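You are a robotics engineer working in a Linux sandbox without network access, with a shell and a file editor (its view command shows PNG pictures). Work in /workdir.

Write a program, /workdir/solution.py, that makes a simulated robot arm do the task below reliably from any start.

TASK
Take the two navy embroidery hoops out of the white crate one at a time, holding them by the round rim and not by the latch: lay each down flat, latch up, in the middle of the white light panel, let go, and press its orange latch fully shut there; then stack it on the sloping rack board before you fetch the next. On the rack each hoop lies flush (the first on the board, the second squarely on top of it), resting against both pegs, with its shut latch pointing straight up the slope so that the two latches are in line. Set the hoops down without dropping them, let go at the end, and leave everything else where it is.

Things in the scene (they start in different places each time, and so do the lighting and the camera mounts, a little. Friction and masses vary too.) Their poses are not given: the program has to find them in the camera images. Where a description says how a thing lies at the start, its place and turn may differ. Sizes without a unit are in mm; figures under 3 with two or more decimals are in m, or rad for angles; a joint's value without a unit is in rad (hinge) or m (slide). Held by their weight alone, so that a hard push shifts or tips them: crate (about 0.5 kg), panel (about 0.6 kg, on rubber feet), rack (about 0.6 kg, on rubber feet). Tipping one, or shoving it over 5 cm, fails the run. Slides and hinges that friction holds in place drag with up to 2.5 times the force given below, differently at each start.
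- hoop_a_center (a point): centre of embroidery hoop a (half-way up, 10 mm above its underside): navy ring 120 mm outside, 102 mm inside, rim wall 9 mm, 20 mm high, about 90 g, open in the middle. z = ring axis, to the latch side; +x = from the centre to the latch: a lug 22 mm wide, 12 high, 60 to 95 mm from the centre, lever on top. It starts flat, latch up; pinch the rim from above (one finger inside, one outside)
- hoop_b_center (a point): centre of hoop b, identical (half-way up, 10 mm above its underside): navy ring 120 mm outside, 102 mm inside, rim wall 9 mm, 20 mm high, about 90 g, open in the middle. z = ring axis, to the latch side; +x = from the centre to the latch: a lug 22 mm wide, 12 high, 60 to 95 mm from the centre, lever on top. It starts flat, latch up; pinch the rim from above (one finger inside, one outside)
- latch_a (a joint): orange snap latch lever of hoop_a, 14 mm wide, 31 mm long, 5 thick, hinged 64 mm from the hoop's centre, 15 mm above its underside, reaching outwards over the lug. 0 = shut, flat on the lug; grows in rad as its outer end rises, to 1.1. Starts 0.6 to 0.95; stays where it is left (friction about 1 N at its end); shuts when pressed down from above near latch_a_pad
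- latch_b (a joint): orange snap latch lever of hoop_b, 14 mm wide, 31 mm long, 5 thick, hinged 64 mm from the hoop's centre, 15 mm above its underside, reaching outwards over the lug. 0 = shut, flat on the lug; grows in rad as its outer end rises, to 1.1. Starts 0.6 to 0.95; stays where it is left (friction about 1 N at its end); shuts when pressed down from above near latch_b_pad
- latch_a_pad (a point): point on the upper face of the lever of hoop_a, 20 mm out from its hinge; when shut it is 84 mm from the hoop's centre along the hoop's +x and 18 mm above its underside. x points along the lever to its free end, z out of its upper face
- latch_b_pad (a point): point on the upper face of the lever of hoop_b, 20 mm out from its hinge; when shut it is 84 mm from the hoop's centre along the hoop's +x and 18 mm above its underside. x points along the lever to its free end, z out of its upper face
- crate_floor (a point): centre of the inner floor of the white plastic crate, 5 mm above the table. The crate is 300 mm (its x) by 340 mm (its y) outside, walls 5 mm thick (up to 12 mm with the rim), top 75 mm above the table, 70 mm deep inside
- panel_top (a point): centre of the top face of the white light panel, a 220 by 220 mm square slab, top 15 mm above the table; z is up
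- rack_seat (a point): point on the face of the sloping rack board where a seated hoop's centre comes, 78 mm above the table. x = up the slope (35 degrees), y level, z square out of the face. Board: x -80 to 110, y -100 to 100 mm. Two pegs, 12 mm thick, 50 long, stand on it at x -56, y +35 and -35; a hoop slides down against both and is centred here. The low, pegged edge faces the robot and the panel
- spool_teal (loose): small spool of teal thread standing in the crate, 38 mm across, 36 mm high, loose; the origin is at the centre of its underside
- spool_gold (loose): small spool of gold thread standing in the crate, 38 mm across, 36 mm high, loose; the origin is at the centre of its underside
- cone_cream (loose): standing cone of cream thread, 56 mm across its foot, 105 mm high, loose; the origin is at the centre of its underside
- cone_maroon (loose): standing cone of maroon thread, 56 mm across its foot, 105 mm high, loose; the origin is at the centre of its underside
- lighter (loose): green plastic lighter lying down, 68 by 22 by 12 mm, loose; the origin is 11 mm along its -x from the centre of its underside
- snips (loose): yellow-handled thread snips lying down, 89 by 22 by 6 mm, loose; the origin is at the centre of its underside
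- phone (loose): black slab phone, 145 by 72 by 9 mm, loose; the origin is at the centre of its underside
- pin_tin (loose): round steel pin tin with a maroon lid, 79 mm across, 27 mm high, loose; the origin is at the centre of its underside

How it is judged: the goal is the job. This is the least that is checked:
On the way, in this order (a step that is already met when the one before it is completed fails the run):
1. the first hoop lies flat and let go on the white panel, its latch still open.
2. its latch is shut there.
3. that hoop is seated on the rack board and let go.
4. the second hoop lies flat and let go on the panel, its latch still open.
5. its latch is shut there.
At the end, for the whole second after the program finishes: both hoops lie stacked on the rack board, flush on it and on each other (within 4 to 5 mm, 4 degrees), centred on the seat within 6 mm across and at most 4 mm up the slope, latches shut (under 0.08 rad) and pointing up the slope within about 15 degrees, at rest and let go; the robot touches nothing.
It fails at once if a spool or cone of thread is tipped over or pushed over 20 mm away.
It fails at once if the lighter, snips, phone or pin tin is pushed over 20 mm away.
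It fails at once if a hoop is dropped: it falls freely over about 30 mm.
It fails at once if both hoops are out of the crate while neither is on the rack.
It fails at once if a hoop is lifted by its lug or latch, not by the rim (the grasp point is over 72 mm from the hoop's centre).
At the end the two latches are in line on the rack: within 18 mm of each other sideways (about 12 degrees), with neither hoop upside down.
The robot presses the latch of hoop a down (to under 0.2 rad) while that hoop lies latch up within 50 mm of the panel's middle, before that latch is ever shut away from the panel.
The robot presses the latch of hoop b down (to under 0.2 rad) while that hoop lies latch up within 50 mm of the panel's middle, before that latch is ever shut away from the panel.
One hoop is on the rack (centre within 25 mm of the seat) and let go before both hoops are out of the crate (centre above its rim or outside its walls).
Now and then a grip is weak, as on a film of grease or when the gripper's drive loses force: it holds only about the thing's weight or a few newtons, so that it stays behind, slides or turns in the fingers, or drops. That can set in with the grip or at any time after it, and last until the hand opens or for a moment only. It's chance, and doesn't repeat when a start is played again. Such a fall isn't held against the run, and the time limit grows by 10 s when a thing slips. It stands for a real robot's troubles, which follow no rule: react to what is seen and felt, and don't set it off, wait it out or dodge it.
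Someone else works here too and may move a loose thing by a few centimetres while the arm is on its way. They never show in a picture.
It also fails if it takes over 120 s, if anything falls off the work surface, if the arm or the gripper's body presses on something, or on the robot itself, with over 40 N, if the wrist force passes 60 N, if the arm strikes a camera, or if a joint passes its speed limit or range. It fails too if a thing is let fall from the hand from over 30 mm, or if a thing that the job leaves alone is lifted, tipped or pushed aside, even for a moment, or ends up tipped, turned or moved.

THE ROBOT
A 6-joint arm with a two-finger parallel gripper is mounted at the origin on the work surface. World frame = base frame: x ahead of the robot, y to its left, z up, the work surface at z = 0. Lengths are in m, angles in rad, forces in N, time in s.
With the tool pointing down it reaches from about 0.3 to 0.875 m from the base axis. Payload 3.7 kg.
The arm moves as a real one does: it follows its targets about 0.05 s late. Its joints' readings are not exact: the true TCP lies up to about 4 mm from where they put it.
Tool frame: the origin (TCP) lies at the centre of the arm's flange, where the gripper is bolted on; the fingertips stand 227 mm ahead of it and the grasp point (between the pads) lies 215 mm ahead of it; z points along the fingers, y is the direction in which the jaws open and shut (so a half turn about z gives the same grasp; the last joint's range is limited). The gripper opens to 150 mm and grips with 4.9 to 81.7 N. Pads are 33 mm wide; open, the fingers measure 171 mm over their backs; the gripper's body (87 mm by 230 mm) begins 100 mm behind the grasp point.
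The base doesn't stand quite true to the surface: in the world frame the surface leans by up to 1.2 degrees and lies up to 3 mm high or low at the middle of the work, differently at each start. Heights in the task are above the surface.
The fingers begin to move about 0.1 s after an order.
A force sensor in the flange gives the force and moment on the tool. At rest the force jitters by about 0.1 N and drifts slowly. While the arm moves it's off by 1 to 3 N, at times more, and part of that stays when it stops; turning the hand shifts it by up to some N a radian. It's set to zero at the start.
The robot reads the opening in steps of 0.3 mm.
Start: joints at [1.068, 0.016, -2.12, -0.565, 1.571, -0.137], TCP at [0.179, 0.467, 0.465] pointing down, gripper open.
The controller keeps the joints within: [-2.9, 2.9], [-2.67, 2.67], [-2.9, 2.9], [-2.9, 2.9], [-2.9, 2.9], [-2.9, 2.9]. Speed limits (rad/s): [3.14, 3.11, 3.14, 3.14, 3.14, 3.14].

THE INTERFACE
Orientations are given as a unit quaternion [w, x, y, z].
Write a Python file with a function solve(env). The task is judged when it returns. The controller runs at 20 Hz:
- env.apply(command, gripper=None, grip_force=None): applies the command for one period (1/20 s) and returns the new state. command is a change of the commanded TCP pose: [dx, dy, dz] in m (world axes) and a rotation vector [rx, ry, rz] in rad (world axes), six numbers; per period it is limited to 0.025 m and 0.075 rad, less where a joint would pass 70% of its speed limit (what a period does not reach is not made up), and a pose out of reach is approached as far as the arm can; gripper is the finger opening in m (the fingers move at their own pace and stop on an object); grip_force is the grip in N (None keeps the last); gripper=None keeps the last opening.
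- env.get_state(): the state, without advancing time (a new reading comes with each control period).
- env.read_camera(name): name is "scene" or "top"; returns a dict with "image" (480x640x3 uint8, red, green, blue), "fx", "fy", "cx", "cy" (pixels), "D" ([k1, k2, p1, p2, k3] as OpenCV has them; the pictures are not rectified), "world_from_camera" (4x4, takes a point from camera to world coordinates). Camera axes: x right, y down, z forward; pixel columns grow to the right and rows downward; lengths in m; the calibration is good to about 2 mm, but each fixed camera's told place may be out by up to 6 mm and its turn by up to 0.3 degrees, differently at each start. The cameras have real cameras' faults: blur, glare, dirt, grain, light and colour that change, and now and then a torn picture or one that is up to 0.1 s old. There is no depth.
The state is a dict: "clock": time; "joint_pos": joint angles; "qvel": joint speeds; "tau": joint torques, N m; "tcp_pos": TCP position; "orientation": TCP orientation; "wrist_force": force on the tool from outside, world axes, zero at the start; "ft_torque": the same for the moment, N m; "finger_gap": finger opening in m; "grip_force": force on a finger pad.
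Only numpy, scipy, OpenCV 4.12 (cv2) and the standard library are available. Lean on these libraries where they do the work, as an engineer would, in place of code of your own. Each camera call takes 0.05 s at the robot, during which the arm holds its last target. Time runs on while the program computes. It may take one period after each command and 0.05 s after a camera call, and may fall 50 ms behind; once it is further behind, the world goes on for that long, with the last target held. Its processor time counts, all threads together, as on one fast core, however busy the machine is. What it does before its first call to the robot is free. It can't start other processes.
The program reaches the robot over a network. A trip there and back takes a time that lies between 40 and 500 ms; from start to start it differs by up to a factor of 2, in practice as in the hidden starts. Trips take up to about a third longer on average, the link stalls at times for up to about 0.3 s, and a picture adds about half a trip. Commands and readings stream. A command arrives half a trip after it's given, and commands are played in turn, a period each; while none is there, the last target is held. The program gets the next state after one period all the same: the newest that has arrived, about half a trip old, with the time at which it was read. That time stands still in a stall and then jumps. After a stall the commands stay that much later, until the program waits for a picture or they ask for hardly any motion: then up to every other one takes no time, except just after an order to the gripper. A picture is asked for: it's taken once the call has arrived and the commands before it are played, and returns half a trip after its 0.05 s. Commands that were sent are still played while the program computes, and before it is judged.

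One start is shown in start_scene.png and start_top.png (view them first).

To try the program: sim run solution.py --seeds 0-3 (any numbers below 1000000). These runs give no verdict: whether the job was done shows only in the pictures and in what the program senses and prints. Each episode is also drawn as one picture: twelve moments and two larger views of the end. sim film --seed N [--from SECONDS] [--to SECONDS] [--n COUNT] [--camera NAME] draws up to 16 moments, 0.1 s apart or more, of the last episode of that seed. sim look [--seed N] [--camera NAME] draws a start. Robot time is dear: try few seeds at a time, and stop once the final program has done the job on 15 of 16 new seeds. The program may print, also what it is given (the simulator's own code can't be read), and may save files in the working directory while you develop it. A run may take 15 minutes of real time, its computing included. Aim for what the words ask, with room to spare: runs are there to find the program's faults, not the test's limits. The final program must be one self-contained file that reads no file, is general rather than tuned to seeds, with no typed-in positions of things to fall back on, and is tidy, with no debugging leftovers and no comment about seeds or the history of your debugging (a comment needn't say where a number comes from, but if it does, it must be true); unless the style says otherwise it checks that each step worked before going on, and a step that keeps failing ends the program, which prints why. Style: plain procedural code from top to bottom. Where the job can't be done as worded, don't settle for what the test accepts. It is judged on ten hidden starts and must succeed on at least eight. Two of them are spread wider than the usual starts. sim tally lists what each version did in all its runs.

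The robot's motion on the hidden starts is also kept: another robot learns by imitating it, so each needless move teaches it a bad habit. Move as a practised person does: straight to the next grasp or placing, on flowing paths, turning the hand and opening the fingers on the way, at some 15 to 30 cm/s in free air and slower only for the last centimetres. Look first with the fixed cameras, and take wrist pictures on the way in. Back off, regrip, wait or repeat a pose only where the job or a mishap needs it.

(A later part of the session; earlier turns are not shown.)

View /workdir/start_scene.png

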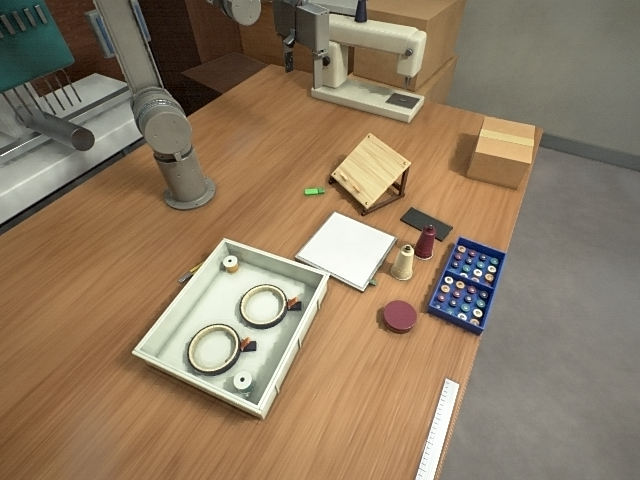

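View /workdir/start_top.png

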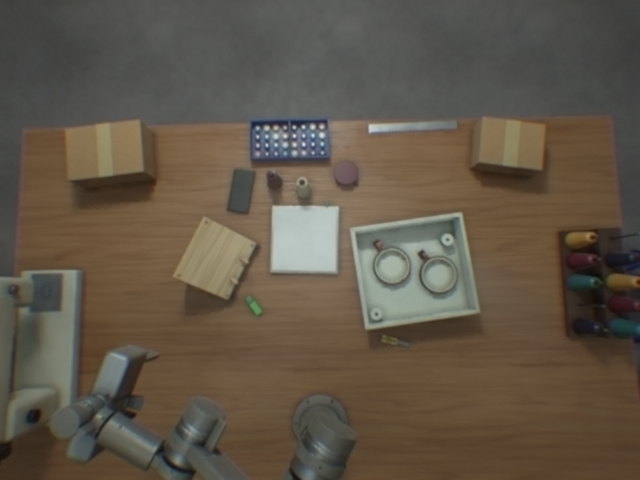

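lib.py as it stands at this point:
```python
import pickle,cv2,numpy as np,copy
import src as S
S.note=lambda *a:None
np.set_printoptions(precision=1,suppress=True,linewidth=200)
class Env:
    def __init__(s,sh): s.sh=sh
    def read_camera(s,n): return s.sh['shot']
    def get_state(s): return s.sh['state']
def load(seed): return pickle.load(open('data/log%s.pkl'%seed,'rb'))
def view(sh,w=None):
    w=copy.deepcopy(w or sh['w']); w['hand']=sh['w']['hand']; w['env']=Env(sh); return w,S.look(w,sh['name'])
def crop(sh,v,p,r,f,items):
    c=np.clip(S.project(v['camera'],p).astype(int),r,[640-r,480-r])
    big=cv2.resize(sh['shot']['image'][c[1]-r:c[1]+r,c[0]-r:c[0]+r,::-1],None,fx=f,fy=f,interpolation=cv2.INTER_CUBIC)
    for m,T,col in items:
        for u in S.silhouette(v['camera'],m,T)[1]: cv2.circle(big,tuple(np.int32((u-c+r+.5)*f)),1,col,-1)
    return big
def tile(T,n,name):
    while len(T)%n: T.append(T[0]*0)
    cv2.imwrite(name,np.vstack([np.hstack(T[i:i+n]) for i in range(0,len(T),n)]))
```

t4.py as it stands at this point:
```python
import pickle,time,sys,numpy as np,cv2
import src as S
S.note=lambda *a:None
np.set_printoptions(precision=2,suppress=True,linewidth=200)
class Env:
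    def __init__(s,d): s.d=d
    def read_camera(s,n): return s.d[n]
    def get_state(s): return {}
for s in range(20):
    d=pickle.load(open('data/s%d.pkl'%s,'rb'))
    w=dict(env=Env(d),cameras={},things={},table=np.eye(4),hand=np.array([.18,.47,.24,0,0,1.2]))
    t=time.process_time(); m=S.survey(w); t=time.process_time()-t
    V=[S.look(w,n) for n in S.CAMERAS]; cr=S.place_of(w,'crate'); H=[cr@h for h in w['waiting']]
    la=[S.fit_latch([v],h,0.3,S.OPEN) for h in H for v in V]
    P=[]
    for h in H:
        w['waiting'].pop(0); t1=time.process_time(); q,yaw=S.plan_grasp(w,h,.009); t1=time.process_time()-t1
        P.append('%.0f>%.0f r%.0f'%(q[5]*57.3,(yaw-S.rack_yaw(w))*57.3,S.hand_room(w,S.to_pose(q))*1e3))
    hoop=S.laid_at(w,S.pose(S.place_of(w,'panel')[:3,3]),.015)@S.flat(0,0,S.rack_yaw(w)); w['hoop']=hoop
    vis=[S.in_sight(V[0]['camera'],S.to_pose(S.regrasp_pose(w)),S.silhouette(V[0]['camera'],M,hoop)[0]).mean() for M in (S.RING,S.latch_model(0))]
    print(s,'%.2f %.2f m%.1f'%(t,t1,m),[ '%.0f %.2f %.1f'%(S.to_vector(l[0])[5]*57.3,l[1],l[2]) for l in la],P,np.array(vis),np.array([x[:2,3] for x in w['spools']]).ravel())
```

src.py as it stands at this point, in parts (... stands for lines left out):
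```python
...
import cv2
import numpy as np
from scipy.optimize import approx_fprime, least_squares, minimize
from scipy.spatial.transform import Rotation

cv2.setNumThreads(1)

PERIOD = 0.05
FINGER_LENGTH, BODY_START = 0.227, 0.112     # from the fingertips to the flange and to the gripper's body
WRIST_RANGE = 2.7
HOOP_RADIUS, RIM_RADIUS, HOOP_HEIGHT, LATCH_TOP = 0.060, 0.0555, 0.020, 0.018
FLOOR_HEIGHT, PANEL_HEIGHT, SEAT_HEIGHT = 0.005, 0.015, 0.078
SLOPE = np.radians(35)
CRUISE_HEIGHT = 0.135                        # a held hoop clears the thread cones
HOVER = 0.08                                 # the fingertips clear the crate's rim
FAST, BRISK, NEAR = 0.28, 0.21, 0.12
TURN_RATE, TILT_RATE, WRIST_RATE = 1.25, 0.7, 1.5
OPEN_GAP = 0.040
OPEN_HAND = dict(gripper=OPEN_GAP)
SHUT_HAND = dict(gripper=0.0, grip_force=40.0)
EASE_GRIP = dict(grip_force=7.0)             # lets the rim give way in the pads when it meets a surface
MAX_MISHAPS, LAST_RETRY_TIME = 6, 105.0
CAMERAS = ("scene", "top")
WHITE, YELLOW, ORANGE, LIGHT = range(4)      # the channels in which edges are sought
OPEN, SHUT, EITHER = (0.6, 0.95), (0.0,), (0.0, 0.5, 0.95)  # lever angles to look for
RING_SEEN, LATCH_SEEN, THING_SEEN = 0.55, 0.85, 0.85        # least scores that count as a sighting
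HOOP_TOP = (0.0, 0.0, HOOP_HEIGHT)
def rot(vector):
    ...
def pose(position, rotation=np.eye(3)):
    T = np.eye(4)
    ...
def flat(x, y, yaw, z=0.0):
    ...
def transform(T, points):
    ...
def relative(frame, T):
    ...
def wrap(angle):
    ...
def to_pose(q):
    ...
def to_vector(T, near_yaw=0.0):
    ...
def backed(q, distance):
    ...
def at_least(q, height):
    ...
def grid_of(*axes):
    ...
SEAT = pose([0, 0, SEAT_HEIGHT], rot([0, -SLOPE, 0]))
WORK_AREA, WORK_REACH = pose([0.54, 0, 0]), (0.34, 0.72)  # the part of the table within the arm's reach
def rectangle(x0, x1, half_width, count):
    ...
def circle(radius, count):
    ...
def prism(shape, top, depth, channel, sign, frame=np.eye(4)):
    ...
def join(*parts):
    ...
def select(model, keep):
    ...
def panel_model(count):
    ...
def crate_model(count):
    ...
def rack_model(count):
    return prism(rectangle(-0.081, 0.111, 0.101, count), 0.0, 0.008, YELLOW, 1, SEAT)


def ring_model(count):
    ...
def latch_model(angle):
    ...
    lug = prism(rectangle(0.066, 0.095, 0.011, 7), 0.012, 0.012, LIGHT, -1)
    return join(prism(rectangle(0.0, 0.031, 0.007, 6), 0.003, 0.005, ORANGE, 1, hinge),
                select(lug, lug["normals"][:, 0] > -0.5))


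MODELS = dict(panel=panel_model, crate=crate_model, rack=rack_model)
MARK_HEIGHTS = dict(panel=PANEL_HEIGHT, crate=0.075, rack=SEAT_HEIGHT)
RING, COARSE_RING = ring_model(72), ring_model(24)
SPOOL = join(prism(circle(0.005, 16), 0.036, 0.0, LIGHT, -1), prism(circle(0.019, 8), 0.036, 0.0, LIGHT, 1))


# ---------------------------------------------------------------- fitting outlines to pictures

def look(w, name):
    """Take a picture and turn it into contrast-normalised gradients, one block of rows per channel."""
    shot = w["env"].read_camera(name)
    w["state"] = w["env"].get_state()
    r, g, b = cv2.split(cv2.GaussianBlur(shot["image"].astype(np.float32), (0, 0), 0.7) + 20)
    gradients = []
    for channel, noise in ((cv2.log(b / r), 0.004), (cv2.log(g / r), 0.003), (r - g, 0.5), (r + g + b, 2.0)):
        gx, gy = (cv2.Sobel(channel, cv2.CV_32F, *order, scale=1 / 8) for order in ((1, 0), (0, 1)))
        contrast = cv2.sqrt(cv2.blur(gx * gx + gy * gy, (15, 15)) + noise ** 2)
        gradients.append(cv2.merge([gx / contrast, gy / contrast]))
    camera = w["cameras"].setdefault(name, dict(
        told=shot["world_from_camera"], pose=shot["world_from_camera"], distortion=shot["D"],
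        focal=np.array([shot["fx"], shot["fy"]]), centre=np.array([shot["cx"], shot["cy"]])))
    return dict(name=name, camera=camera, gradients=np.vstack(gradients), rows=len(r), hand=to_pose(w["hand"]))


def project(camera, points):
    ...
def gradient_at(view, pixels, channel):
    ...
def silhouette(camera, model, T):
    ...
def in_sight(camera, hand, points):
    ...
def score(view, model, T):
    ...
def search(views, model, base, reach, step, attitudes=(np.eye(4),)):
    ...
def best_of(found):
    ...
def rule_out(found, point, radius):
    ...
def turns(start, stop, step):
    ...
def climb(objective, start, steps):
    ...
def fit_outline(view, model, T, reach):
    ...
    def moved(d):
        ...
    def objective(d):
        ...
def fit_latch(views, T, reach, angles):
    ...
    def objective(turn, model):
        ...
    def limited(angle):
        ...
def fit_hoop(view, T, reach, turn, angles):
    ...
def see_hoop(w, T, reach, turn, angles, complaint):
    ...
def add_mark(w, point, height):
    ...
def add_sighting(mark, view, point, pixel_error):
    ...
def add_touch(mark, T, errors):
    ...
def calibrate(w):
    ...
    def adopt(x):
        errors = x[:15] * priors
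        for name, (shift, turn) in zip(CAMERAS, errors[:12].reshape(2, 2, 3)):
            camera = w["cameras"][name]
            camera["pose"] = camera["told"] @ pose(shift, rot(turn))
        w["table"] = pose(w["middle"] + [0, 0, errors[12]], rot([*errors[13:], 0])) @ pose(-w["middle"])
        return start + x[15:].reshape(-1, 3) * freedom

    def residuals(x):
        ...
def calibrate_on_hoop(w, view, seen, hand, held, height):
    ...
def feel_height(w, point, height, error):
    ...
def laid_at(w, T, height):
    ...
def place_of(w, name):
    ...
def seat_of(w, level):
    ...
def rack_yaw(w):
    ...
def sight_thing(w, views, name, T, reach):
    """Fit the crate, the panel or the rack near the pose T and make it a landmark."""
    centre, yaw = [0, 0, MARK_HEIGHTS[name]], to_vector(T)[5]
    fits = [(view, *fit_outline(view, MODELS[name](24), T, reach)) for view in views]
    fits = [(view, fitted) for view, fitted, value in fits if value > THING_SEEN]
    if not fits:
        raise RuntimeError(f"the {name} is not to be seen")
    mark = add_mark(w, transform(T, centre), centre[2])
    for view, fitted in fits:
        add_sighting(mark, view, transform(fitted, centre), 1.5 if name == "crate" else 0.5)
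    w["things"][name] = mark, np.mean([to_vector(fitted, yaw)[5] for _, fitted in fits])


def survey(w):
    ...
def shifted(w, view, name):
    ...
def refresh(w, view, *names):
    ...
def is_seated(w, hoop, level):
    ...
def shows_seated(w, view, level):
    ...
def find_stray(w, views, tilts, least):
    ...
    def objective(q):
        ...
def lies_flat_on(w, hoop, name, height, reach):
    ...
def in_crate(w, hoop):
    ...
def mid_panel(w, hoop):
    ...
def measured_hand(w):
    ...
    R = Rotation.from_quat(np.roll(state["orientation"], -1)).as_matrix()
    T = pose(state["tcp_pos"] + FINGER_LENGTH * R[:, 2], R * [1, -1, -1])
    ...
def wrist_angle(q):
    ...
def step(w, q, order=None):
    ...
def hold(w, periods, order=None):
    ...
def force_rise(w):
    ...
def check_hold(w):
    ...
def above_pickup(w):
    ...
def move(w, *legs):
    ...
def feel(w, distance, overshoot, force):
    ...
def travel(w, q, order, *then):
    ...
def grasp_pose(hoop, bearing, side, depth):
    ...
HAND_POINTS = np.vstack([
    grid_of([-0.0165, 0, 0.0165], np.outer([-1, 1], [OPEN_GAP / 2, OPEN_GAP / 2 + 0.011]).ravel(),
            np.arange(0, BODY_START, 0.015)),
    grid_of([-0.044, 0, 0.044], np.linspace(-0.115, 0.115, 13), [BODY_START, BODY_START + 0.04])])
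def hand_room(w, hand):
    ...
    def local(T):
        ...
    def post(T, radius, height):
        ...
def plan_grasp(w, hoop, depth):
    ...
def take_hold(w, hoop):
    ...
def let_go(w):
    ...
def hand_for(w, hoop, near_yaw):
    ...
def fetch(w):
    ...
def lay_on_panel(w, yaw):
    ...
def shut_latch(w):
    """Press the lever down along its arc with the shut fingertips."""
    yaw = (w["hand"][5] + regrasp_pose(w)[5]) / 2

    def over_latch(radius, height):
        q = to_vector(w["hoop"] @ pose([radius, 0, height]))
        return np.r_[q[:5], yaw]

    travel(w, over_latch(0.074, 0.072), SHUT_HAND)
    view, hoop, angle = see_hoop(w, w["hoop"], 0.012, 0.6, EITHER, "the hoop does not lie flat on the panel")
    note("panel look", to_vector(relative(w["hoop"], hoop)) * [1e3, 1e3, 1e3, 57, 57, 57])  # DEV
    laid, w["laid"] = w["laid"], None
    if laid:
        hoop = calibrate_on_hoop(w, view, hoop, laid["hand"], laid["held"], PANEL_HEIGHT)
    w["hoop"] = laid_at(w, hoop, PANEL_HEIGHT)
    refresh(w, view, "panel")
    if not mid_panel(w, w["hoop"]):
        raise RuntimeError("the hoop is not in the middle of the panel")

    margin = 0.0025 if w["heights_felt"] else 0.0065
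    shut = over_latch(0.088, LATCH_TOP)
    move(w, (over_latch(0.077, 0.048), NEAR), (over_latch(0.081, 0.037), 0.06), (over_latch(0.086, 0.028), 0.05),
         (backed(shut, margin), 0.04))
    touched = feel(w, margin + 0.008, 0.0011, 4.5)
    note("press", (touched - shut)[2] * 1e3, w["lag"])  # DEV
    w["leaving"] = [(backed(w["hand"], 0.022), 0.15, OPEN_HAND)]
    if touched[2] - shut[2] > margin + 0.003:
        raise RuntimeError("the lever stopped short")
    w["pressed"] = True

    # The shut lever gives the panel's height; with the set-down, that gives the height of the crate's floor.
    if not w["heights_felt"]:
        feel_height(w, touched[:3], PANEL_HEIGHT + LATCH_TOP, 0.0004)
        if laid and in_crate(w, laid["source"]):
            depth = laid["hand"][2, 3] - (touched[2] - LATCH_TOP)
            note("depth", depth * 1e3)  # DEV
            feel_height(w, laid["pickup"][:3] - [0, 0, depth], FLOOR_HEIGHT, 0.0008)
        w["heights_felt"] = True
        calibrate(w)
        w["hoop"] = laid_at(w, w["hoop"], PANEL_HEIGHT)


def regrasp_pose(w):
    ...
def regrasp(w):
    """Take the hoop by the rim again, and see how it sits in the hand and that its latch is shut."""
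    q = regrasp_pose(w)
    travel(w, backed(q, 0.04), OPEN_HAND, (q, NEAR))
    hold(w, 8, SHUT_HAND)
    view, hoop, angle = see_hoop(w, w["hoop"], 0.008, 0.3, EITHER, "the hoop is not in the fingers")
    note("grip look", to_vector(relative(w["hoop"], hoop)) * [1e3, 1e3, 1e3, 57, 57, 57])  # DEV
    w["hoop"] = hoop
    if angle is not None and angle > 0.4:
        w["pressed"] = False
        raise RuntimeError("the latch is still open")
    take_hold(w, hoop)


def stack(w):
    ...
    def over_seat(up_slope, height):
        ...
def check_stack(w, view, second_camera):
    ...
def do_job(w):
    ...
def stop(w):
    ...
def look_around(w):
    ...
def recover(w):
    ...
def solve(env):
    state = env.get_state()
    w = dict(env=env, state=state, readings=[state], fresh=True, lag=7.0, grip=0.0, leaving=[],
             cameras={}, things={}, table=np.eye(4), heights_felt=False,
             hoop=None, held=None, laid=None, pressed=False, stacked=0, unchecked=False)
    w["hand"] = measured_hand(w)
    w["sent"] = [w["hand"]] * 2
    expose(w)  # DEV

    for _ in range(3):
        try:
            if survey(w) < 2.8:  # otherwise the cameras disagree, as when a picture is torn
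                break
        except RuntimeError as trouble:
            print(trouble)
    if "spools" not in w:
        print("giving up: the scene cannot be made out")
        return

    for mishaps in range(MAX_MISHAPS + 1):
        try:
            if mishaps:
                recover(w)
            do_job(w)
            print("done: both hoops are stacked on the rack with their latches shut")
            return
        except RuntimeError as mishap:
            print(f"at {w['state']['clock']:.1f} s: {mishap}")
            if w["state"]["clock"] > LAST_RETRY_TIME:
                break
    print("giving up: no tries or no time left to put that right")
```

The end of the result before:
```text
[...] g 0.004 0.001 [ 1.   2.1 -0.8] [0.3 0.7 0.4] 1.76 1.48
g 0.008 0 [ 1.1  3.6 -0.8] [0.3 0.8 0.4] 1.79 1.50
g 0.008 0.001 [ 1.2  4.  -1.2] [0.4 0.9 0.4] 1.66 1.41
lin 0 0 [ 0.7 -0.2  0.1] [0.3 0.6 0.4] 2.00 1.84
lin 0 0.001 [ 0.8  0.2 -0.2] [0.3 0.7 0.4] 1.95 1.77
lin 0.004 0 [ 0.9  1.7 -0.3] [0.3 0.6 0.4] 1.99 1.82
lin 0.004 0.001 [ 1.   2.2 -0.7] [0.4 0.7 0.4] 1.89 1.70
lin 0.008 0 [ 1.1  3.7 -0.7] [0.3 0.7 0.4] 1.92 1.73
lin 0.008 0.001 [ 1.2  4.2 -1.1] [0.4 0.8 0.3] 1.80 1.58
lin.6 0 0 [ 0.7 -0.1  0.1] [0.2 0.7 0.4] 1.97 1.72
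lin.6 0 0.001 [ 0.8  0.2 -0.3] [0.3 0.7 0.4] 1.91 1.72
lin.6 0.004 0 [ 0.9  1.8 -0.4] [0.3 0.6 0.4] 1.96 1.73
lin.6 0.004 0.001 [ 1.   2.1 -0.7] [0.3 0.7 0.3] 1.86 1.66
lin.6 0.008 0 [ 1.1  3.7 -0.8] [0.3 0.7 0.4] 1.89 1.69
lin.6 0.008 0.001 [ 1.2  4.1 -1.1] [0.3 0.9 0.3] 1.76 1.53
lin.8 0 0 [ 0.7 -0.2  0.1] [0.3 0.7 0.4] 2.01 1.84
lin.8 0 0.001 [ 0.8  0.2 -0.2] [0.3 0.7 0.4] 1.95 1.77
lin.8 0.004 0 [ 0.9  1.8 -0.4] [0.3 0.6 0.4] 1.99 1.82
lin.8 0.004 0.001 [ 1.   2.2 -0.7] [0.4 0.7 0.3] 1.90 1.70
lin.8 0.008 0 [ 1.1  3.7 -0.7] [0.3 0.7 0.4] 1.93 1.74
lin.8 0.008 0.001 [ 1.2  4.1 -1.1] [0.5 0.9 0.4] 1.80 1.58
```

```bash
cd /workdir; python3 - <<'E'
s=open('src.py').read()
def rep(a,b):
    global s
    assert a in s,a
    s=s.replace(a,b)
rep('''    gradients = []
    for channel, noise in ((cv2.log(b / r), 0.004), (cv2.log(g / r), 0.003), (r - g, 0.5), (r + g + b, 2.0)):''','''    table_hue = float(np.median((g / r)[120:360:4, 160:480:4]))
    gradients = []
    for channel, noise in ((cv2.log(b / r), 0.004), (g - table_hue * r, 0.3), (r - g, 0.5), (r + g + b, 2.0)):''')
rep("rectangle(-0.081, 0.111, 0.101, count), 0.0, 0.008, YELLOW","rectangle(-0.08, 0.11, 0.1, count), 0.0, 0.0, YELLOW")
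rep('1.5 if name == "crate" else 0.5','PIXEL_ERRORS[name]')
rep("RING, COARSE_RING =","PIXEL_ERRORS = dict(panel=0.7, crate=1.5, rack=0.4)\nRING, COARSE_RING =")
rep('''    if angle is not None and angle > 0.4:
''','''    if score(view, latch_model(0.7), hoop) > max(LATCH_SEEN, score(view, latch_model(0.0), hoop) + 0.3):
''')
rep('''view, hoop, angle = see_hoop(w, w["hoop"], 0.008, 0.3, EITHER,''','''view, hoop, _ = see_hoop(w, w["hoop"], 0.008, 0.3, SHUT,''')
rep('''view, hoop, angle = see_hoop(w, w["hoop"], 0.012''','''view, hoop, _ = see_hoop(w, w["hoop"], 0.012''')
open('src.py','w').write(s)
E
cat > t7.py <<'E'
from lib import *
import sys
class E2:
    def __init__(s,d): s.d=d
    def read_camera(s,n): return s.d[n]
    def get_state(s): return {}
R=[]
for s in map(int,sys.argv[1:]):
    L,SH=load(s); wf=SH[-1]['w']
    w=dict(env=E2({x['name']:x['shot'] for x in SH[:2]}),cameras={},things={},table=np.eye(4),hand=np.array([.18,.47,.24,0,0,1.2]))
    m=S.survey(w)
    r=np.concatenate([(S.place_of(w,n)-S.place_of(wf,n))[:3,3]*1e3 for n in('crate','panel','rack')]); R.append(r)
    print(s,r,'%.1f'%m)
print(np.mean(R,0),np.std(R,0))
E
python3 t7.py 0 5 13 2 4 11;  OMP_NUM_THREADS=1 python3 t4.py | cut -c1-20,85-140
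```

```text
0 [-0.5 -0.7 -3.8  0.4  0.3 -4.2  0.1  3.3 -3.1] 1.3
5 [-3.1 -1.9 -4.3 -2.4 -1.8 -3.6 -2.4  1.2 -3.1] 1.7
13 [-0.1  0.  -0.8 17.3 28.7 -2.6  1.4  3.5 -4.4] 0.6
2 [-0.1  1.  -1.8  0.3  1.1 -1.2  1.5  3.1 -1.4] 1.2
4 [-7.4 -0.3 -5.1 -7.1  0.1 -3.5 -6.2  1.1 -2.2] 0.9
11 [-6.  -4.3  0.1 -6.8 -4.4 -0.8 -6.4 -3.4 -2.9] 1.0
[-2.8 -1.  -2.6  0.3  4.  -2.6 -2.   1.5 -2.9] [ 2.9  1.7  1.9  8.2 11.2  1.3  3.3  2.4  0.9]
0 0.44 0.01 m1.3 ['193>-34 r22', '105>-56 r26'] [0.71 0.67] [-0.11  0.13  0.
1 0.44 0.01 m1.2 ['1117>-45 r26', '113>-23 r26'] [0.8 1. ] [ 0.08 -0.13 -0.1
2 0.44 0.01 m1.2 ['-1>-0 r17', '-2>-0 r26'] [0.8 1. ] [ 0.08 -0.12 -0.11  0.
3 0.39 0.01 m1.3 ['1['115>-34 r26', '-154>-0 r26'] [0.78 1.  ] [ 0.08 -0.13 
4 0.44 0.01 m0.9 ['1119>-23 r26', '107>-56 r26'] [0.75 1.  ] [ 0.09 -0.12 -0
5 0.43 0.01 m1.7 ['-['-85>11 r26', '-73>34 r26'] [0.75 1.  ] [ 0.08 -0.12 -0
6 0.42 0.01 m0.7 ['43 r26', '20>-0 r26'] [0.72 0.71] [ 0.08 -0.12 -0.12  0.1
7 0.43 0.01 m1.1 ['13>0 r17', '34>-45 r20'] [0.72 1.  ] [ 0.08 -0.13 -0.11  
8 0.47 0.01 m0.6 ['8>0 r26', '107>-56 r26'] [0.78 1.  ] [ 0.08 -0.13 -0.12  
9 0.43 0.01 m0.9 ['14 r18', '49>0 r21'] [0.81 1.  ] [-0.12  0.14  0.07 -0.12
10 0.40 0.01 m0.7 ['06>-34 r26', '34>0 r24'] [0.76 1.  ] [ 0.08 -0.12 -0.12 
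11 0.40 0.01 m1.0 [' ['-139>-0 r26', '-21>11 r26'] [0.68 0.42] [-0.12  0.13 
12 0.43 0.01 m1.2 ['18>-23 r26', '20>0 r26'] [0.72 1.  ] [-0.11  0.14  0.08 
13 0.41 0.01 m0.6 ['6>23 r24', '-18>0 r26'] [0.79 1.  ] [-0.12  0.13  0.08 -
14 0.43 0.01 m1.0 ['0>0 r23', '-33>45 r26'] [0.74 1.  ] [-0.12  0.13  0.08 -
15 0.44 0.01 m1.0 [' ['124>-11 r20', '102>-79 r26'] [0.77 1.  ] [-0.12  0.13
16 0.42 0.01 m1.1 ['32>-34 r16', '12>0 r26'] [0.84 1.  ] [-0.12  0.13  0.08 
17 0.42 0.01 m1.8 [''20>-135 r23', '106>0 r17'] [0.81 1.  ] [ 0.08 -0.12 -0.
18 0.43 0.01 m1.0 ['-0 r23', '34>-0 r26'] [0.76 1.  ] [ 0.09 -0.13 -0.11  0.
19 0.44 0.01 m1.0 ['22>-0 r21', '35>-45 r20'] [0.76 1.  ] [-0.12  0.13  0.08
```

```bash
cd /workdir; python3 - <<'E'
s=open('src.py').read()
def rep(a,b):
    global s
    assert a in s,a
    s=s.replace(a,b)
rep("WRIST_RANGE = 2.7\n","WRIST_RANGE = 2.7\nSAG = 0.002                                  # the fingertips tend to be this much lower than the readings say\n")
rep('''    camera = w["cameras"].setdefault(name, dict(
        told=shot["world_from_camera"], pose=shot["world_from_camera"], distortion=shot["D"],
        focal=np.array([shot["fx"], shot["fy"]]), centre=np.array([shot["cx"], shot["cy"]])))''','''    told = pose([0, 0, SAG]) @ shot["world_from_camera"]
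    camera = w["cameras"].setdefault(name, dict(told=told, pose=told, distortion=shot["D"],
                                                focal=(shot["fx"], shot["fy"]), centre=(shot["cx"], shot["cy"])))''')
rep("[0, 0, errors[12]]","[0, 0, SAG + errors[12]]")
rep("table=np.eye(4), heights","table=pose([0, 0, SAG]), heights")
rep('margin = 0.0025 if w["heights_felt"] else 0.0065','margin = 0.0015 if w["heights_felt"] else 0.0055')
open('src.py','w').write(s)
E
cat > try.sh <<'E'
#!/bin/bash
cat src.py dbg.py > dev.py
for s in "$@"; do sim run dev.py --seeds $s > data/out$s.txt; mv data/log.pkl data/log$s.pkl; grep -vE ' (calib|refresh|ring|latch [0-9]|plan|moved \[|gap|panel look|grip look)|printed|^1 run' data/out$s.txt; done
E
./try.sh 1 3 6 7 8
```

```text
seed 1: ran (75.07 s, 10.83 s of it while the program computed)
  peaks (forces smoothed over 0.04 s; joint_speed as a share of its limit): {'wrist_N': 18.91, 'joint_speed': 0.52}
     11.72 panel touch -2.025 7.580
     17.14 press -0.608 7.000
     17.14 depth 7.087
     21.87 rack look [ 1.4   2.78 -0.46  0.02  0.04  0.  ]
     24.22 rack touch [ 5.9  -0.04  0.45 -0.01 -0.06  0.  ] 6.729
    the crate has been moved
     29.09 stack 0 0.678 -0.115 0.000 0.669
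     35.19 panel touch -0.478 7.004
     39.52 press -0.179 6.857
     44.21 rack look [ 2.11 -0.14 -0.35 -0.    0.04 -0.  ]
     46.42 rack touch [ 6.02 -0.05 -0.23 -0.01 -0.08  0.01] 7.000
    at 48.5 s: the hoop is not seated on the rack
     53.00 candidate [553.48 440.62  70.08   1.58 -36.71] 0.601
     53.00 candidate [539.73 419.86  74.86  -5.7   -4.89] 0.259
     53.00 candidate [350.36 203.19  78.97  -3.7    7.66] 0.292
     53.00 candidate [598.56 381.84  13.   -16.27  -5.75] 0.350
     53.00 candidate [538.42 444.64  85.47  17.34 -17.47] 0.666
     53.00 candidate [ 825.89 -117.6    12.61   -0.42  -14.12] 0.292
     53.00 candidate [ 786.98 -170.53   77.49   -8.11    8.58] 0.336
     53.00 candidate [426.24 684.4   73.22  -2.97   9.44] 0.331
     53.00 candidate [553.91 440.36  68.58  -1.14 -35.85] 0.601
     53.00 candidate [576.51 425.27  50.24 -32.54 -51.65] 0.533
     53.00 candidate [572.34 412.43  49.89 -33.7  -52.46] 0.517
     53.00 candidate [555.88 437.22  69.89  -3.48 -38.91] 0.567
     53.00 candidate [296.   605.52  92.53 -38.24 -16.45] 0.531
     53.00 candidate [ 196.73 -337.56   94.26    3.11  -54.41] 0.512
     53.00 candidate [296.5  594.75  98.6  -39.6  -15.  ] 0.533
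     53.00 candidate [533.2  252.38 121.35 -47.95  33.84] 0.579
     53.00 stray [553.91 440.36  68.58  -1.14 -35.85  42.37] 0.438 0.622
    at 53.0 s: the hoop lies upside down
     56.86 candidate [554.58 439.41  68.    -2.08 -36.24] 0.597
     56.86 candidate [539.78 420.33  76.11  -3.95  -4.87] 0.260
     56.86 candidate [350.68 204.16  79.71  -3.61   7.64] 0.293
     56.86 candidate [539.08 444.93  85.19  18.29 -19.5 ] 0.670
     56.86 candidate [599.49 383.79  11.09 -15.27  -7.13] 0.353
     56.86 candidate [ 824.02 -118.65   11.73    5.19    0.98] 0.253
     56.86 candidate [ 786.52 -169.67   75.87   -8.02    9.44] 0.328
     56.86 candidate [426.36 685.02  73.48  -5.39   7.53] 0.337
     56.86 candidate [554.01 440.25  68.31  -1.05 -35.62] 0.601
     56.86 candidate [575.51 419.33  50.88 -32.91 -53.01] 0.515
     56.86 candidate [569.69 409.65  45.92 -34.07 -52.5 ] 0.534
     56.86 candidate [296.91 590.21 100.98 -39.58 -15.17] 0.528
     56.86 candidate [291.19 605.76  93.29 -47.35   0.1 ] 0.485
     56.86 candidate [554.07 439.9   68.42  -1.34 -36.03] 0.602
     56.86 candidate [195.23 684.55  51.65 -42.12 -14.44] 0.500
     56.86 candidate [524.36 248.51 132.82 -47.56  32.29] 0.549
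     56.86 stray [554.07 439.9   68.42  -1.34 -36.03  43.26] 0.435 0.617
    at 56.9 s: the hoop lies upside down
     60.59 candidate [552.   442.12  75.95   7.46 -35.47] 0.604
     60.59 candidate [350.6  204.42  79.64  -2.57   8.24] 0.295
     60.59 candidate [540.   419.06  76.56  -4.81  -4.78] 0.261
     60.59 candidate [537.89 442.72  86.18  15.2  -16.36] 0.598
     60.59 candidate [600.2  384.2   10.69 -15.22  -8.02] 0.356
     60.59 candidate [ 825.64 -117.85   12.81   -0.34  -14.11] 0.292
     60.59 candidate [ 786.58 -171.06   78.59   -9.18    9.79] 0.336
     60.59 candidate [593.57 378.86  10.01 -22.85  -2.38] 0.371
     60.59 candidate [553.7  440.36  68.51  -0.88 -35.38] 0.604
     60.59 candidate [583.29 425.48  55.11 -27.31 -61.95] 0.595
     60.59 candidate [571.18 412.89  47.73 -33.58 -52.4 ] 0.520
     60.59 candidate [295.22 617.15  86.38 -41.27 -13.87] 0.525
     60.59 candidate [552.79 441.19  71.73   3.31 -35.87] 0.603
     60.59 candidate [ 199.95 -342.91   95.4     1.34  -57.09] 0.474
     60.59 candidate [295.7  592.33  98.62 -44.33 -12.01] 0.509
     60.59 candidate [195.29 684.62  51.39 -42.05 -14.84] 0.497
     60.59 stray [553.7  440.36  68.51  -0.88 -35.38  43.16] 0.421 0.628
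    at 60.6 s: the hoop lies upside down
     64.31 candidate [552.67 441.09  71.89   2.8  -35.05] 0.606
     64.31 candidate [539.44 420.01  74.32  -6.02  -4.78] 0.265
     64.31 candidate [350.61 205.89  79.35  -2.3    8.27] 0.303
     64.31 candidate [598.87 383.03  11.47 -15.74  -6.65] 0.356
     64.31 candidate [ 825.67 -120.14   14.6    -0.61  -10.23] 0.285
     64.31 candidate [ 422.76 -351.25   35.59   -1.23   17.69] 0.213
     64.31 candidate [ 786.51 -172.06   81.07   -9.6    10.16] 0.349
     64.31 candidate [539.67 444.41  85.94  18.32 -19.49] 0.639
     64.31 candidate [553.38 440.03  69.04  -0.63 -34.95] 0.604
     64.31 candidate [580.04 436.36  46.31 -27.99 -62.71] 0.571
     64.31 candidate [570.65 410.21  47.54 -33.91 -52.47] 0.538
     64.31 candidate [553.95 439.93  68.81  -1.02 -35.52] 0.604
     64.31 candidate [292.39 595.14  99.07 -46.76  -1.9 ] 0.489
     64.31 candidate [537.82 254.29 114.43 -47.6   34.24] 0.584
     64.31 candidate [259.4   37.45  67.09 -31.92 -49.2 ] 0.425
     64.31 candidate [599.3  359.55  99.34 -29.67 -55.14] 0.546
     64.31 stray [553.38 440.03  69.04  -0.63 -34.95  42.41] 0.430 0.630
    at 64.3 s: the hoop lies upside down
     68.06 candidate [554.13 440.67  67.96   0.95 -37.85] 0.591
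     68.06 candidate [539.85 419.4   74.73  -5.94  -4.94] 0.259
     68.06 candidate [538.41 444.57  85.52  17.29 -17.39] 0.665
     68.06 candidate [350.38 204.95  79.09  -2.9    8.53] 0.292
     68.06 candidate [600.69 384.06  10.75 -15.26  -8.02] 0.353
     68.06 candidate [ 821.94 -117.42    9.8     5.56    4.84] 0.240
     68.06 candidate [ 423.42 -348.97   36.38   12.44   17.48] 0.210
     68.06 candidate [ 786.47 -169.92   76.69   -8.36    9.67] 0.334
     68.06 candidate [553.68 440.26  68.94  -0.9  -35.45] 0.602
     68.06 candidate [576.59 423.68  50.36 -32.37 -52.14] 0.531
     68.06 candidate [572.11 413.9   48.61 -33.46 -52.32] 0.518
     68.06 candidate [296.55 601.79  95.24 -37.81 -15.55] 0.544
     68.06 candidate [555.95 436.95  70.22  -3.28 -38.88] 0.566
     68.06 candidate [293.64 594.28  99.45 -46.82  -2.19] 0.488
     68.06 candidate [ 196.43 -349.56   92.77   -9.47  -56.15] 0.458
     68.06 candidate [524.12 247.68 133.59 -47.75  31.97] 0.553
     68.06 stray [553.68 440.26  68.94  -0.9  -35.45  42.91] 0.427 0.589
    at 68.1 s: the hoop lies upside down
     71.97 candidate [551.62 441.67  75.48   6.43 -34.85] 0.602
     71.97 candidate [539.86 419.18  75.13  -5.81  -4.87] 0.259
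     71.97 candidate [350.45 204.69  78.64  -2.53   8.42] 0.291
     71.97 candidate [538.34 444.57  85.72  17.57 -17.45] 0.661
     71.97 candidate [600.36 383.9   11.03 -15.38  -8.02] 0.358
     71.97 candidate [ 824.53 -118.32   13.34    3.3    -3.63] 0.257
     71.97 candidate [ 786.72 -170.65   77.28   -8.5     8.99] 0.334
     71.97 candidate [ 425.14 -348.38   38.91    4.15   11.38] 0.205
     71.97 candidate [553.98 440.3   68.41  -1.36 -36.  ] 0.603
     71.97 candidate [583.5  430.09  54.43 -26.53 -61.31] 0.590
     71.97 candidate [571.49 412.37  47.21 -33.96 -52.79] 0.523
     71.97 candidate [ 196.09 -339.54   93.84    3.39  -54.2 ] 0.521
     71.97 candidate [563.42 441.7   64.12   0.31 -49.07] 0.520
     71.97 candidate [292.57 592.25 100.38 -47.06   0.61] 0.496
     71.97 candidate [296.85 600.83  95.41 -38.62 -15.67] 0.546
     71.97 candidate [665.13 443.01  62.35 -28.02 -60.57] 0.646
     71.97 stray [665.13 443.01  62.35 -28.02 -60.57 -39.53] 0.517 0.520
    at 72.0 s: the hoop lies upside down
    giving up: no tries or no time left to put that right
seed 1 drawn, picture: /workdir/pics/film_30_1.png
seed 3: ran (47.22 s, 1.03 s of it while the program computed)
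  peaks (forces smoothed over 0.04 s; joint_speed as a share of its limit): {'wrist_N': 18.14, 'joint_speed': 0.54}; upsets: ['panel was moved 25 mm at 2.4 s']
    the panel has been moved
     10.54 panel touch 2.597 6.999
     15.55 press -0.756 5.647
     15.55 depth 13.658
     19.87 rack look [-0.71  1.1  -1.02  0.06  0.1   0.34]
     21.98 rack touch [ 6.71 -0.12  0.73 -0.03 -0.14  0.01] 5.600
     26.58 stack 0 -0.535 1.429 0.000 -2.222
     33.60 panel touch 1.861 6.655
     37.68 press 0.193 5.856
     42.02 rack look [-0.6  -0.03 -0.96  0.06  0.09  1.2 ]
     44.17 rack touch [ 6.64 -0.09 -0.53 -0.02 -0.13  0.01] 6.000
     45.73 stack 1 0.018 1.352 -0.000 -0.929
    done: both hoops are stacked on the rack with their latches shut
seed 3 drawn, picture: /workdir/pics/film_31_3.png
seed 6: ran (67.05 s, 10.34 s of it while the program computed)
  peaks (forces smoothed over 0.04 s; joint_speed as a share of its limit): {'wrist_N': 16.1, 'joint_speed': 0.61}
      9.79 panel touch 0.708 5.022
     14.53 press 1.056 5.426
     14.53 depth 9.213
     19.15 rack look [-1.18  1.5  -0.94  0.08  0.15 -0.06]
     21.32 rack touch [ 6.58 -0.14  0.63 -0.04 -0.12  0.01] 5.043
     25.11 stack 0 0.582 0.904 0.000 0.000
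     30.80 panel touch 0.092 5.000
     34.75 press 0.008 4.749
     39.08 rack look [-1.21 -0.14 -0.84  0.06  0.16 -0.1 ]
     41.12 rack touch [ 6.67 -0.17 -0.57 -0.05 -0.14  0.01] 5.000
    at 42.9 s: the hoop is not seated on the rack
     46.90 candidate [479.73 321.22  73.05   7.61 -31.42] 0.579
     46.90 candidate [463.49 323.34  77.84  10.3   -4.7 ] 0.527
     46.90 candidate [480.96 321.62  71.7    7.14 -33.22] 0.583
     46.90 candidate [ 387.4  -546.18   41.64   -1.81    7.98] 0.120
     46.90 candidate [403.4  346.39  16.05  -7.94   3.21] 0.324
     46.90 candidate [701.2  321.23  75.62  -7.21  -5.48] 0.260
     46.90 candidate [ 244.19 -491.82   11.98   -5.78   -5.88] 0.170
     46.90 candidate [540.05 224.2   80.37  -5.75   3.04] 0.324
     46.90 candidate [322.62 300.51 108.79 -43.96 -40.68] 0.579
     46.90 candidate [322.18 300.9  108.07 -43.89 -40.82] 0.578
     46.90 candidate [302.7  337.06  83.37 -44.68 -37.17] 0.539
     46.90 candidate [ 617.33 -114.4    82.01  -59.9    -1.14] 0.785
     46.90 candidate [ 635.04 -112.79   80.03  -59.46   -1.34] 0.784
     46.90 candidate [338.4  343.85  84.29 -44.58 -42.17] 0.536
     46.90 candidate [295.67 269.25 113.55 -42.71 -37.94] 0.432
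     46.90 candidate [294.27 342.11  75.91 -47.94 -37.14] 0.525
     46.90 stray [ 617.33 -114.4    82.01  -59.9    -1.14   92.93] 0.599 0.649
    at 46.9 s: the hoop lies upside down
     50.48 candidate [480.48 321.87  70.21   7.07 -33.24] 0.598
     50.48 candidate [687.41 309.94  69.84 -24.04   2.79] 0.298
     50.48 candidate [464.97 324.02  87.9   22.11 -11.86] 0.667
     50.48 candidate [478.58 321.75  73.01   8.06 -29.64] 0.597
     50.48 candidate [ 520.44 -554.1    35.74    7.43   14.67] 0.337
     50.48 candidate [ 200.66 -299.03   -0.21   -0.57   -8.15] 0.251
     50.48 candidate [ 208.27 -216.71   49.83   -9.56   -6.97] 0.231
     50.48 candidate [791.93 580.28  12.39   2.04   5.79] 0.135
     50.48 candidate [ 648.39 -111.9    78.86  -59.31   -1.35] 0.755
     50.48 candidate [ 619.49 -113.95   81.28  -59.95   -1.3 ] 0.794
     50.48 candidate [253.03 316.28  85.8  -52.1  -28.68] 0.497
     50.48 candidate [283.29 285.42 113.73 -55.73 -25.08] 0.360
     50.48 candidate [276.45 309.09 104.7  -47.28 -20.91] 0.387
     50.48 candidate [ 362.31 -166.74  121.4    -5.67  -63.91] 0.492
     50.48 candidate [628.4  -86.51  45.76 -63.96  -7.27] 0.635
     50.48 candidate [608.05 -97.4   55.6  -61.    -1.31] 0.722
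     50.48 stray [ 619.49 -113.95   81.28  -59.95   -1.3    95.44] 0.600 0.695
    at 50.5 s: the hoop lies upside down
     53.82 candidate [478.06 321.24  70.36   5.35 -29.9 ] 0.592
     53.82 candidate [463.53 324.12  77.08  11.16  -4.72] 0.538
     53.82 candidate [ 248.73 -431.41   48.67    5.28  -10.46] 0.268
     53.82 candidate [480.53 321.61  71.92   7.59 -32.7 ] 0.599
     53.82 candidate [ 570.58 -540.6    73.55   -0.49   20.96] 0.348
     53.82 candidate [ 241.13 -319.35   41.39   -9.42   -5.06] 0.268
     53.82 candidate [685.34 324.77  60.03  -9.31  -7.77] 0.321
     53.82 candidate [535.27 285.76  23.74  -2.74  -8.83] 0.323
     53.82 candidate [ 655.78 -110.77   77.04  -59.28   -1.39] 0.761
     53.82 candidate [283.07 273.9  115.96 -52.57 -23.02] 0.422
     53.82 candidate [ 619.63 -114.4    81.83  -59.95   -1.34] 0.779
     53.82 candidate [678.94 273.9   90.49 -55.84   5.08] 0.530
     53.82 candidate [235.64 335.49  68.01 -51.92 -24.93] 0.479
     53.82 candidate [679.6  221.99 122.98 -55.09  -8.37] 0.485
     53.82 candidate [605.69 -97.41  55.7  -60.96  -1.36] 0.721
     53.82 candidate [624.7  -86.25  39.76 -60.05  -1.23] 0.851
     53.82 stray [624.7  -86.25  39.76 -60.05  -1.23 111.55] 0.557 0.784
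    at 53.8 s: the hoop lies upside down
     57.24 candidate [480.46 321.88  70.74   7.58 -32.68] 0.600
     57.24 candidate [452.9  328.14  62.44   6.33  16.54] 0.289
     57.24 candidate [478.94 321.81  81.04  14.03 -30.26] 0.577
     57.24 candidate [ 306.3  -589.52   59.13   -6.21    9.07] 0.233
     57.24 candidate [ 686.99 -530.28   56.98   -2.42    2.88] 0.279
     57.24 candidate [409.88 331.65  24.12 -14.74   1.19] 0.359
     57.24 candidate [622.61 236.93  14.24   1.29   7.79] 0.329
     57.24 candidate [ 587.28 -571.94   53.21   -1.65   13.18] 0.152
     57.24 candidate [285.32 270.71 121.52 -51.61 -30.75] 0.414
     57.24 candidate [ 649.06 -111.44   78.03  -59.28   -1.52] 0.775
     57.24 candidate [ 612.33 -115.06   82.48  -60.22   -1.45] 0.794
     57.24 candidate [606.66 -87.86  41.57 -60.69  -1.34] 0.900
     57.24 candidate [250.39 318.91  80.56 -53.98 -24.44] 0.502
     57.24 candidate [ 321.49 -142.25   80.94  -42.33  -41.58] 0.336
     57.24 candidate [277.06 285.77 111.71 -51.17 -30.49] 0.479
     57.24 candidate [679.84 219.41 135.17 -54.67   3.31] 0.521
     57.24 stray [606.66 -87.86  41.57 -60.69  -1.34 113.18] 0.599 0.755
    at 57.2 s: the hoop lies upside down
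     60.81 candidate [477.49 319.63  64.24  -2.76 -25.03] 0.499
     60.81 candidate [463.7  322.97  75.06   7.88  -7.16] 0.519
     60.81 candidate [477.69 321.41  70.56   5.18 -28.37] 0.599
     60.81 candidate [ 396.19 -480.74   67.22    6.28   -9.76] 0.236
     60.81 candidate [ 744.05 -515.96   47.1    12.6     5.96] 0.314
     60.81 candidate [ 338.5  -240.06   70.72   -1.07   10.39] 0.194
     60.81 candidate [407.68 333.32  21.14 -17.14   2.46] 0.363
     60.81 candidate [574.94 508.59  87.87  -2.41  16.6 ] 0.258
     60.81 candidate [281.18 272.36 116.12 -51.58 -25.81] 0.476
     60.81 candidate [ 360.54 -163.4   121.43   -7.4   -57.83] 0.578
     60.81 candidate [ 652.33 -110.31   76.35  -59.18   -1.58] 0.777
     60.81 candidate [ 617.21 -114.22   81.79  -59.89   -1.21] 0.818
     60.81 candidate [269.81 290.76 108.44 -47.31 -37.4 ] 0.426
     60.81 candidate [259.02 303.25  92.34 -52.9  -24.86] 0.487
     60.81 candidate [668.71 270.65  94.85 -57.82   4.04] 0.501
     60.81 candidate [238.72 391.56  65.6  -29.31 -51.1 ] 0.517
     60.81 stray [ 617.21 -114.22   81.79  -59.89   -1.21   94.08] 0.608 0.677
    at 60.8 s: the hoop lies upside down
     64.18 candidate [477.2  318.54  63.88  -4.8  -23.84] 0.492
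     64.18 candidate [462.15 323.57  78.63  11.61  -0.5 ] 0.533
     64.18 candidate [478.6  321.47  71.65   6.77 -30.22] 0.598
     64.18 candidate [ 659.07 -531.23   47.66   10.57    9.58] 0.310
     64.18 candidate [403.89 339.34  15.18 -15.46   1.09] 0.356
     64.18 candidate [384.67 523.58   4.22   5.82 -14.84] 0.255
     64.18 candidate [530.05 567.35  78.07  -3.   -22.69] 0.256
     64.18 candidate [697.35 435.64  11.83   1.22   1.78] 0.249
     64.18 candidate [257.42 306.49  91.4  -51.45 -27.12] 0.522
     64.18 candidate [ 634.8  -112.94   80.08  -59.58   -1.38] 0.790
     64.18 candidate [208.12 226.76 111.25 -24.52 -38.3 ] 0.328
     64.18 candidate [ 621.83 -113.56   80.98  -59.69   -1.06] 0.778
     64.18 candidate [278.66 275.79 115.08 -49.11 -26.56] 0.505
     64.18 candidate [682.43 268.72  86.4  -62.87   6.97] 0.535
     64.18 candidate [278.35 276.01 114.86 -48.69 -26.58] 0.504
     64.18 candidate [606.35 -87.95  41.9  -60.67  -1.32] 0.887
     64.18 stray [606.35 -87.95  41.9  -60.67  -1.32 112.71] 0.558 0.752
    at 64.2 s: the hoop lies upside down
    giving up: no tries or no time left to put that right
seed 6 drawn, picture: /workdir/pics/film_32_6.png
seed 7: ran (48.27 s, 1.08 s of it while the program computed)
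  peaks (forces smoothed over 0.04 s; joint_speed as a share of its limit): {'wrist_N': 21.46, 'joint_speed': 0.43}
     11.20 panel touch 2.067 8.000
     16.88 press 0.349 7.207
     16.88 depth 10.249
     21.57 rack look [-0.94 -0.85 -0.82  0.03  0.11  0.03]
     24.00 rack touch [ 6.57 -0.12  0.57 -0.03 -0.12  0.01] 7.039
     27.80 stack 0 0.268 1.871 0.000 -1.466
     33.38 panel touch 2.538 8.018
     37.72 press -0.043 7.123
     42.39 rack look [-1.15 -0.4  -0.74  0.02  0.1   0.77]
     45.03 rack touch [ 6.53 -0.12 -0.14 -0.03 -0.11  0.01] 8.073
     46.76 stack 1 1.048 0.992 0.000 0.284
    done: both hoops are stacked on the rack with their latches shut
seed 7 drawn, picture: /workdir/pics/film_33_7.png
seed 8: ran (58.18 s, 1.93 s of it while the program computed)
  peaks (forces smoothed over 0.04 s; joint_speed as a share of its limit): {'wrist_N': 20.22, 'joint_speed': 0.48}; upsets: ['panel was moved 16 mm at 8.6 s']
     10.79 panel touch 0.794 6.574
    the panel has been moved
     15.91 press 1.266 5.367
     15.91 depth 8.996
     20.68 rack look [-1.61 -3.29 -0.3   0.01  0.05  0.09]
     22.98 rack touch [ 5.94 -0.04 -0.1  -0.01 -0.07  0.  ] 6.025
     27.52 stack 0 -0.214 1.349 0.000 -0.263
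    at 29.7 s: the grip has gone weak
     35.04 candidate [ 478.75 -445.07    7.91   -1.48    1.63] 1.236
     35.04 candidate [ 491.18 -431.89    3.49   18.62  -16.86] 0.716
     35.04 candidate [456.7  391.98  78.81  24.11 -18.94] 1.073
     35.04 candidate [ 477.13 -431.9    46.91    1.56    1.78] 0.481
     35.04 candidate [426.38 387.72  37.23  -6.41  -6.98] 0.339
     35.04 candidate [ 499.23 -452.45   45.13   -3.14   -4.03] 0.553
     35.04 candidate [ 785.65 -141.42   64.63   -5.5    30.55] 0.467
     35.04 candidate [456.56 393.07  77.86  25.68 -18.93] 1.088
     35.04 stray [ 478.75 -445.07    7.91   -1.48    1.63  166.56] 1.092 0.710
     44.54 panel touch -0.358 6.686
     48.46 press -0.171 6.038
     53.11 rack look [-1.35 -2.71  0.48 -0.03  0.03 -0.16]
     55.00 rack touch [ 5.51  0.02 -0.24  0.01 -0.09  0.01] 6.033
     56.67 stack 1 -0.055 2.508 0.000 -0.191
    done: both hoops are stacked on the rack with their latches shut
seed 8 drawn, picture: /workdir/pics/film_34_8.png
```

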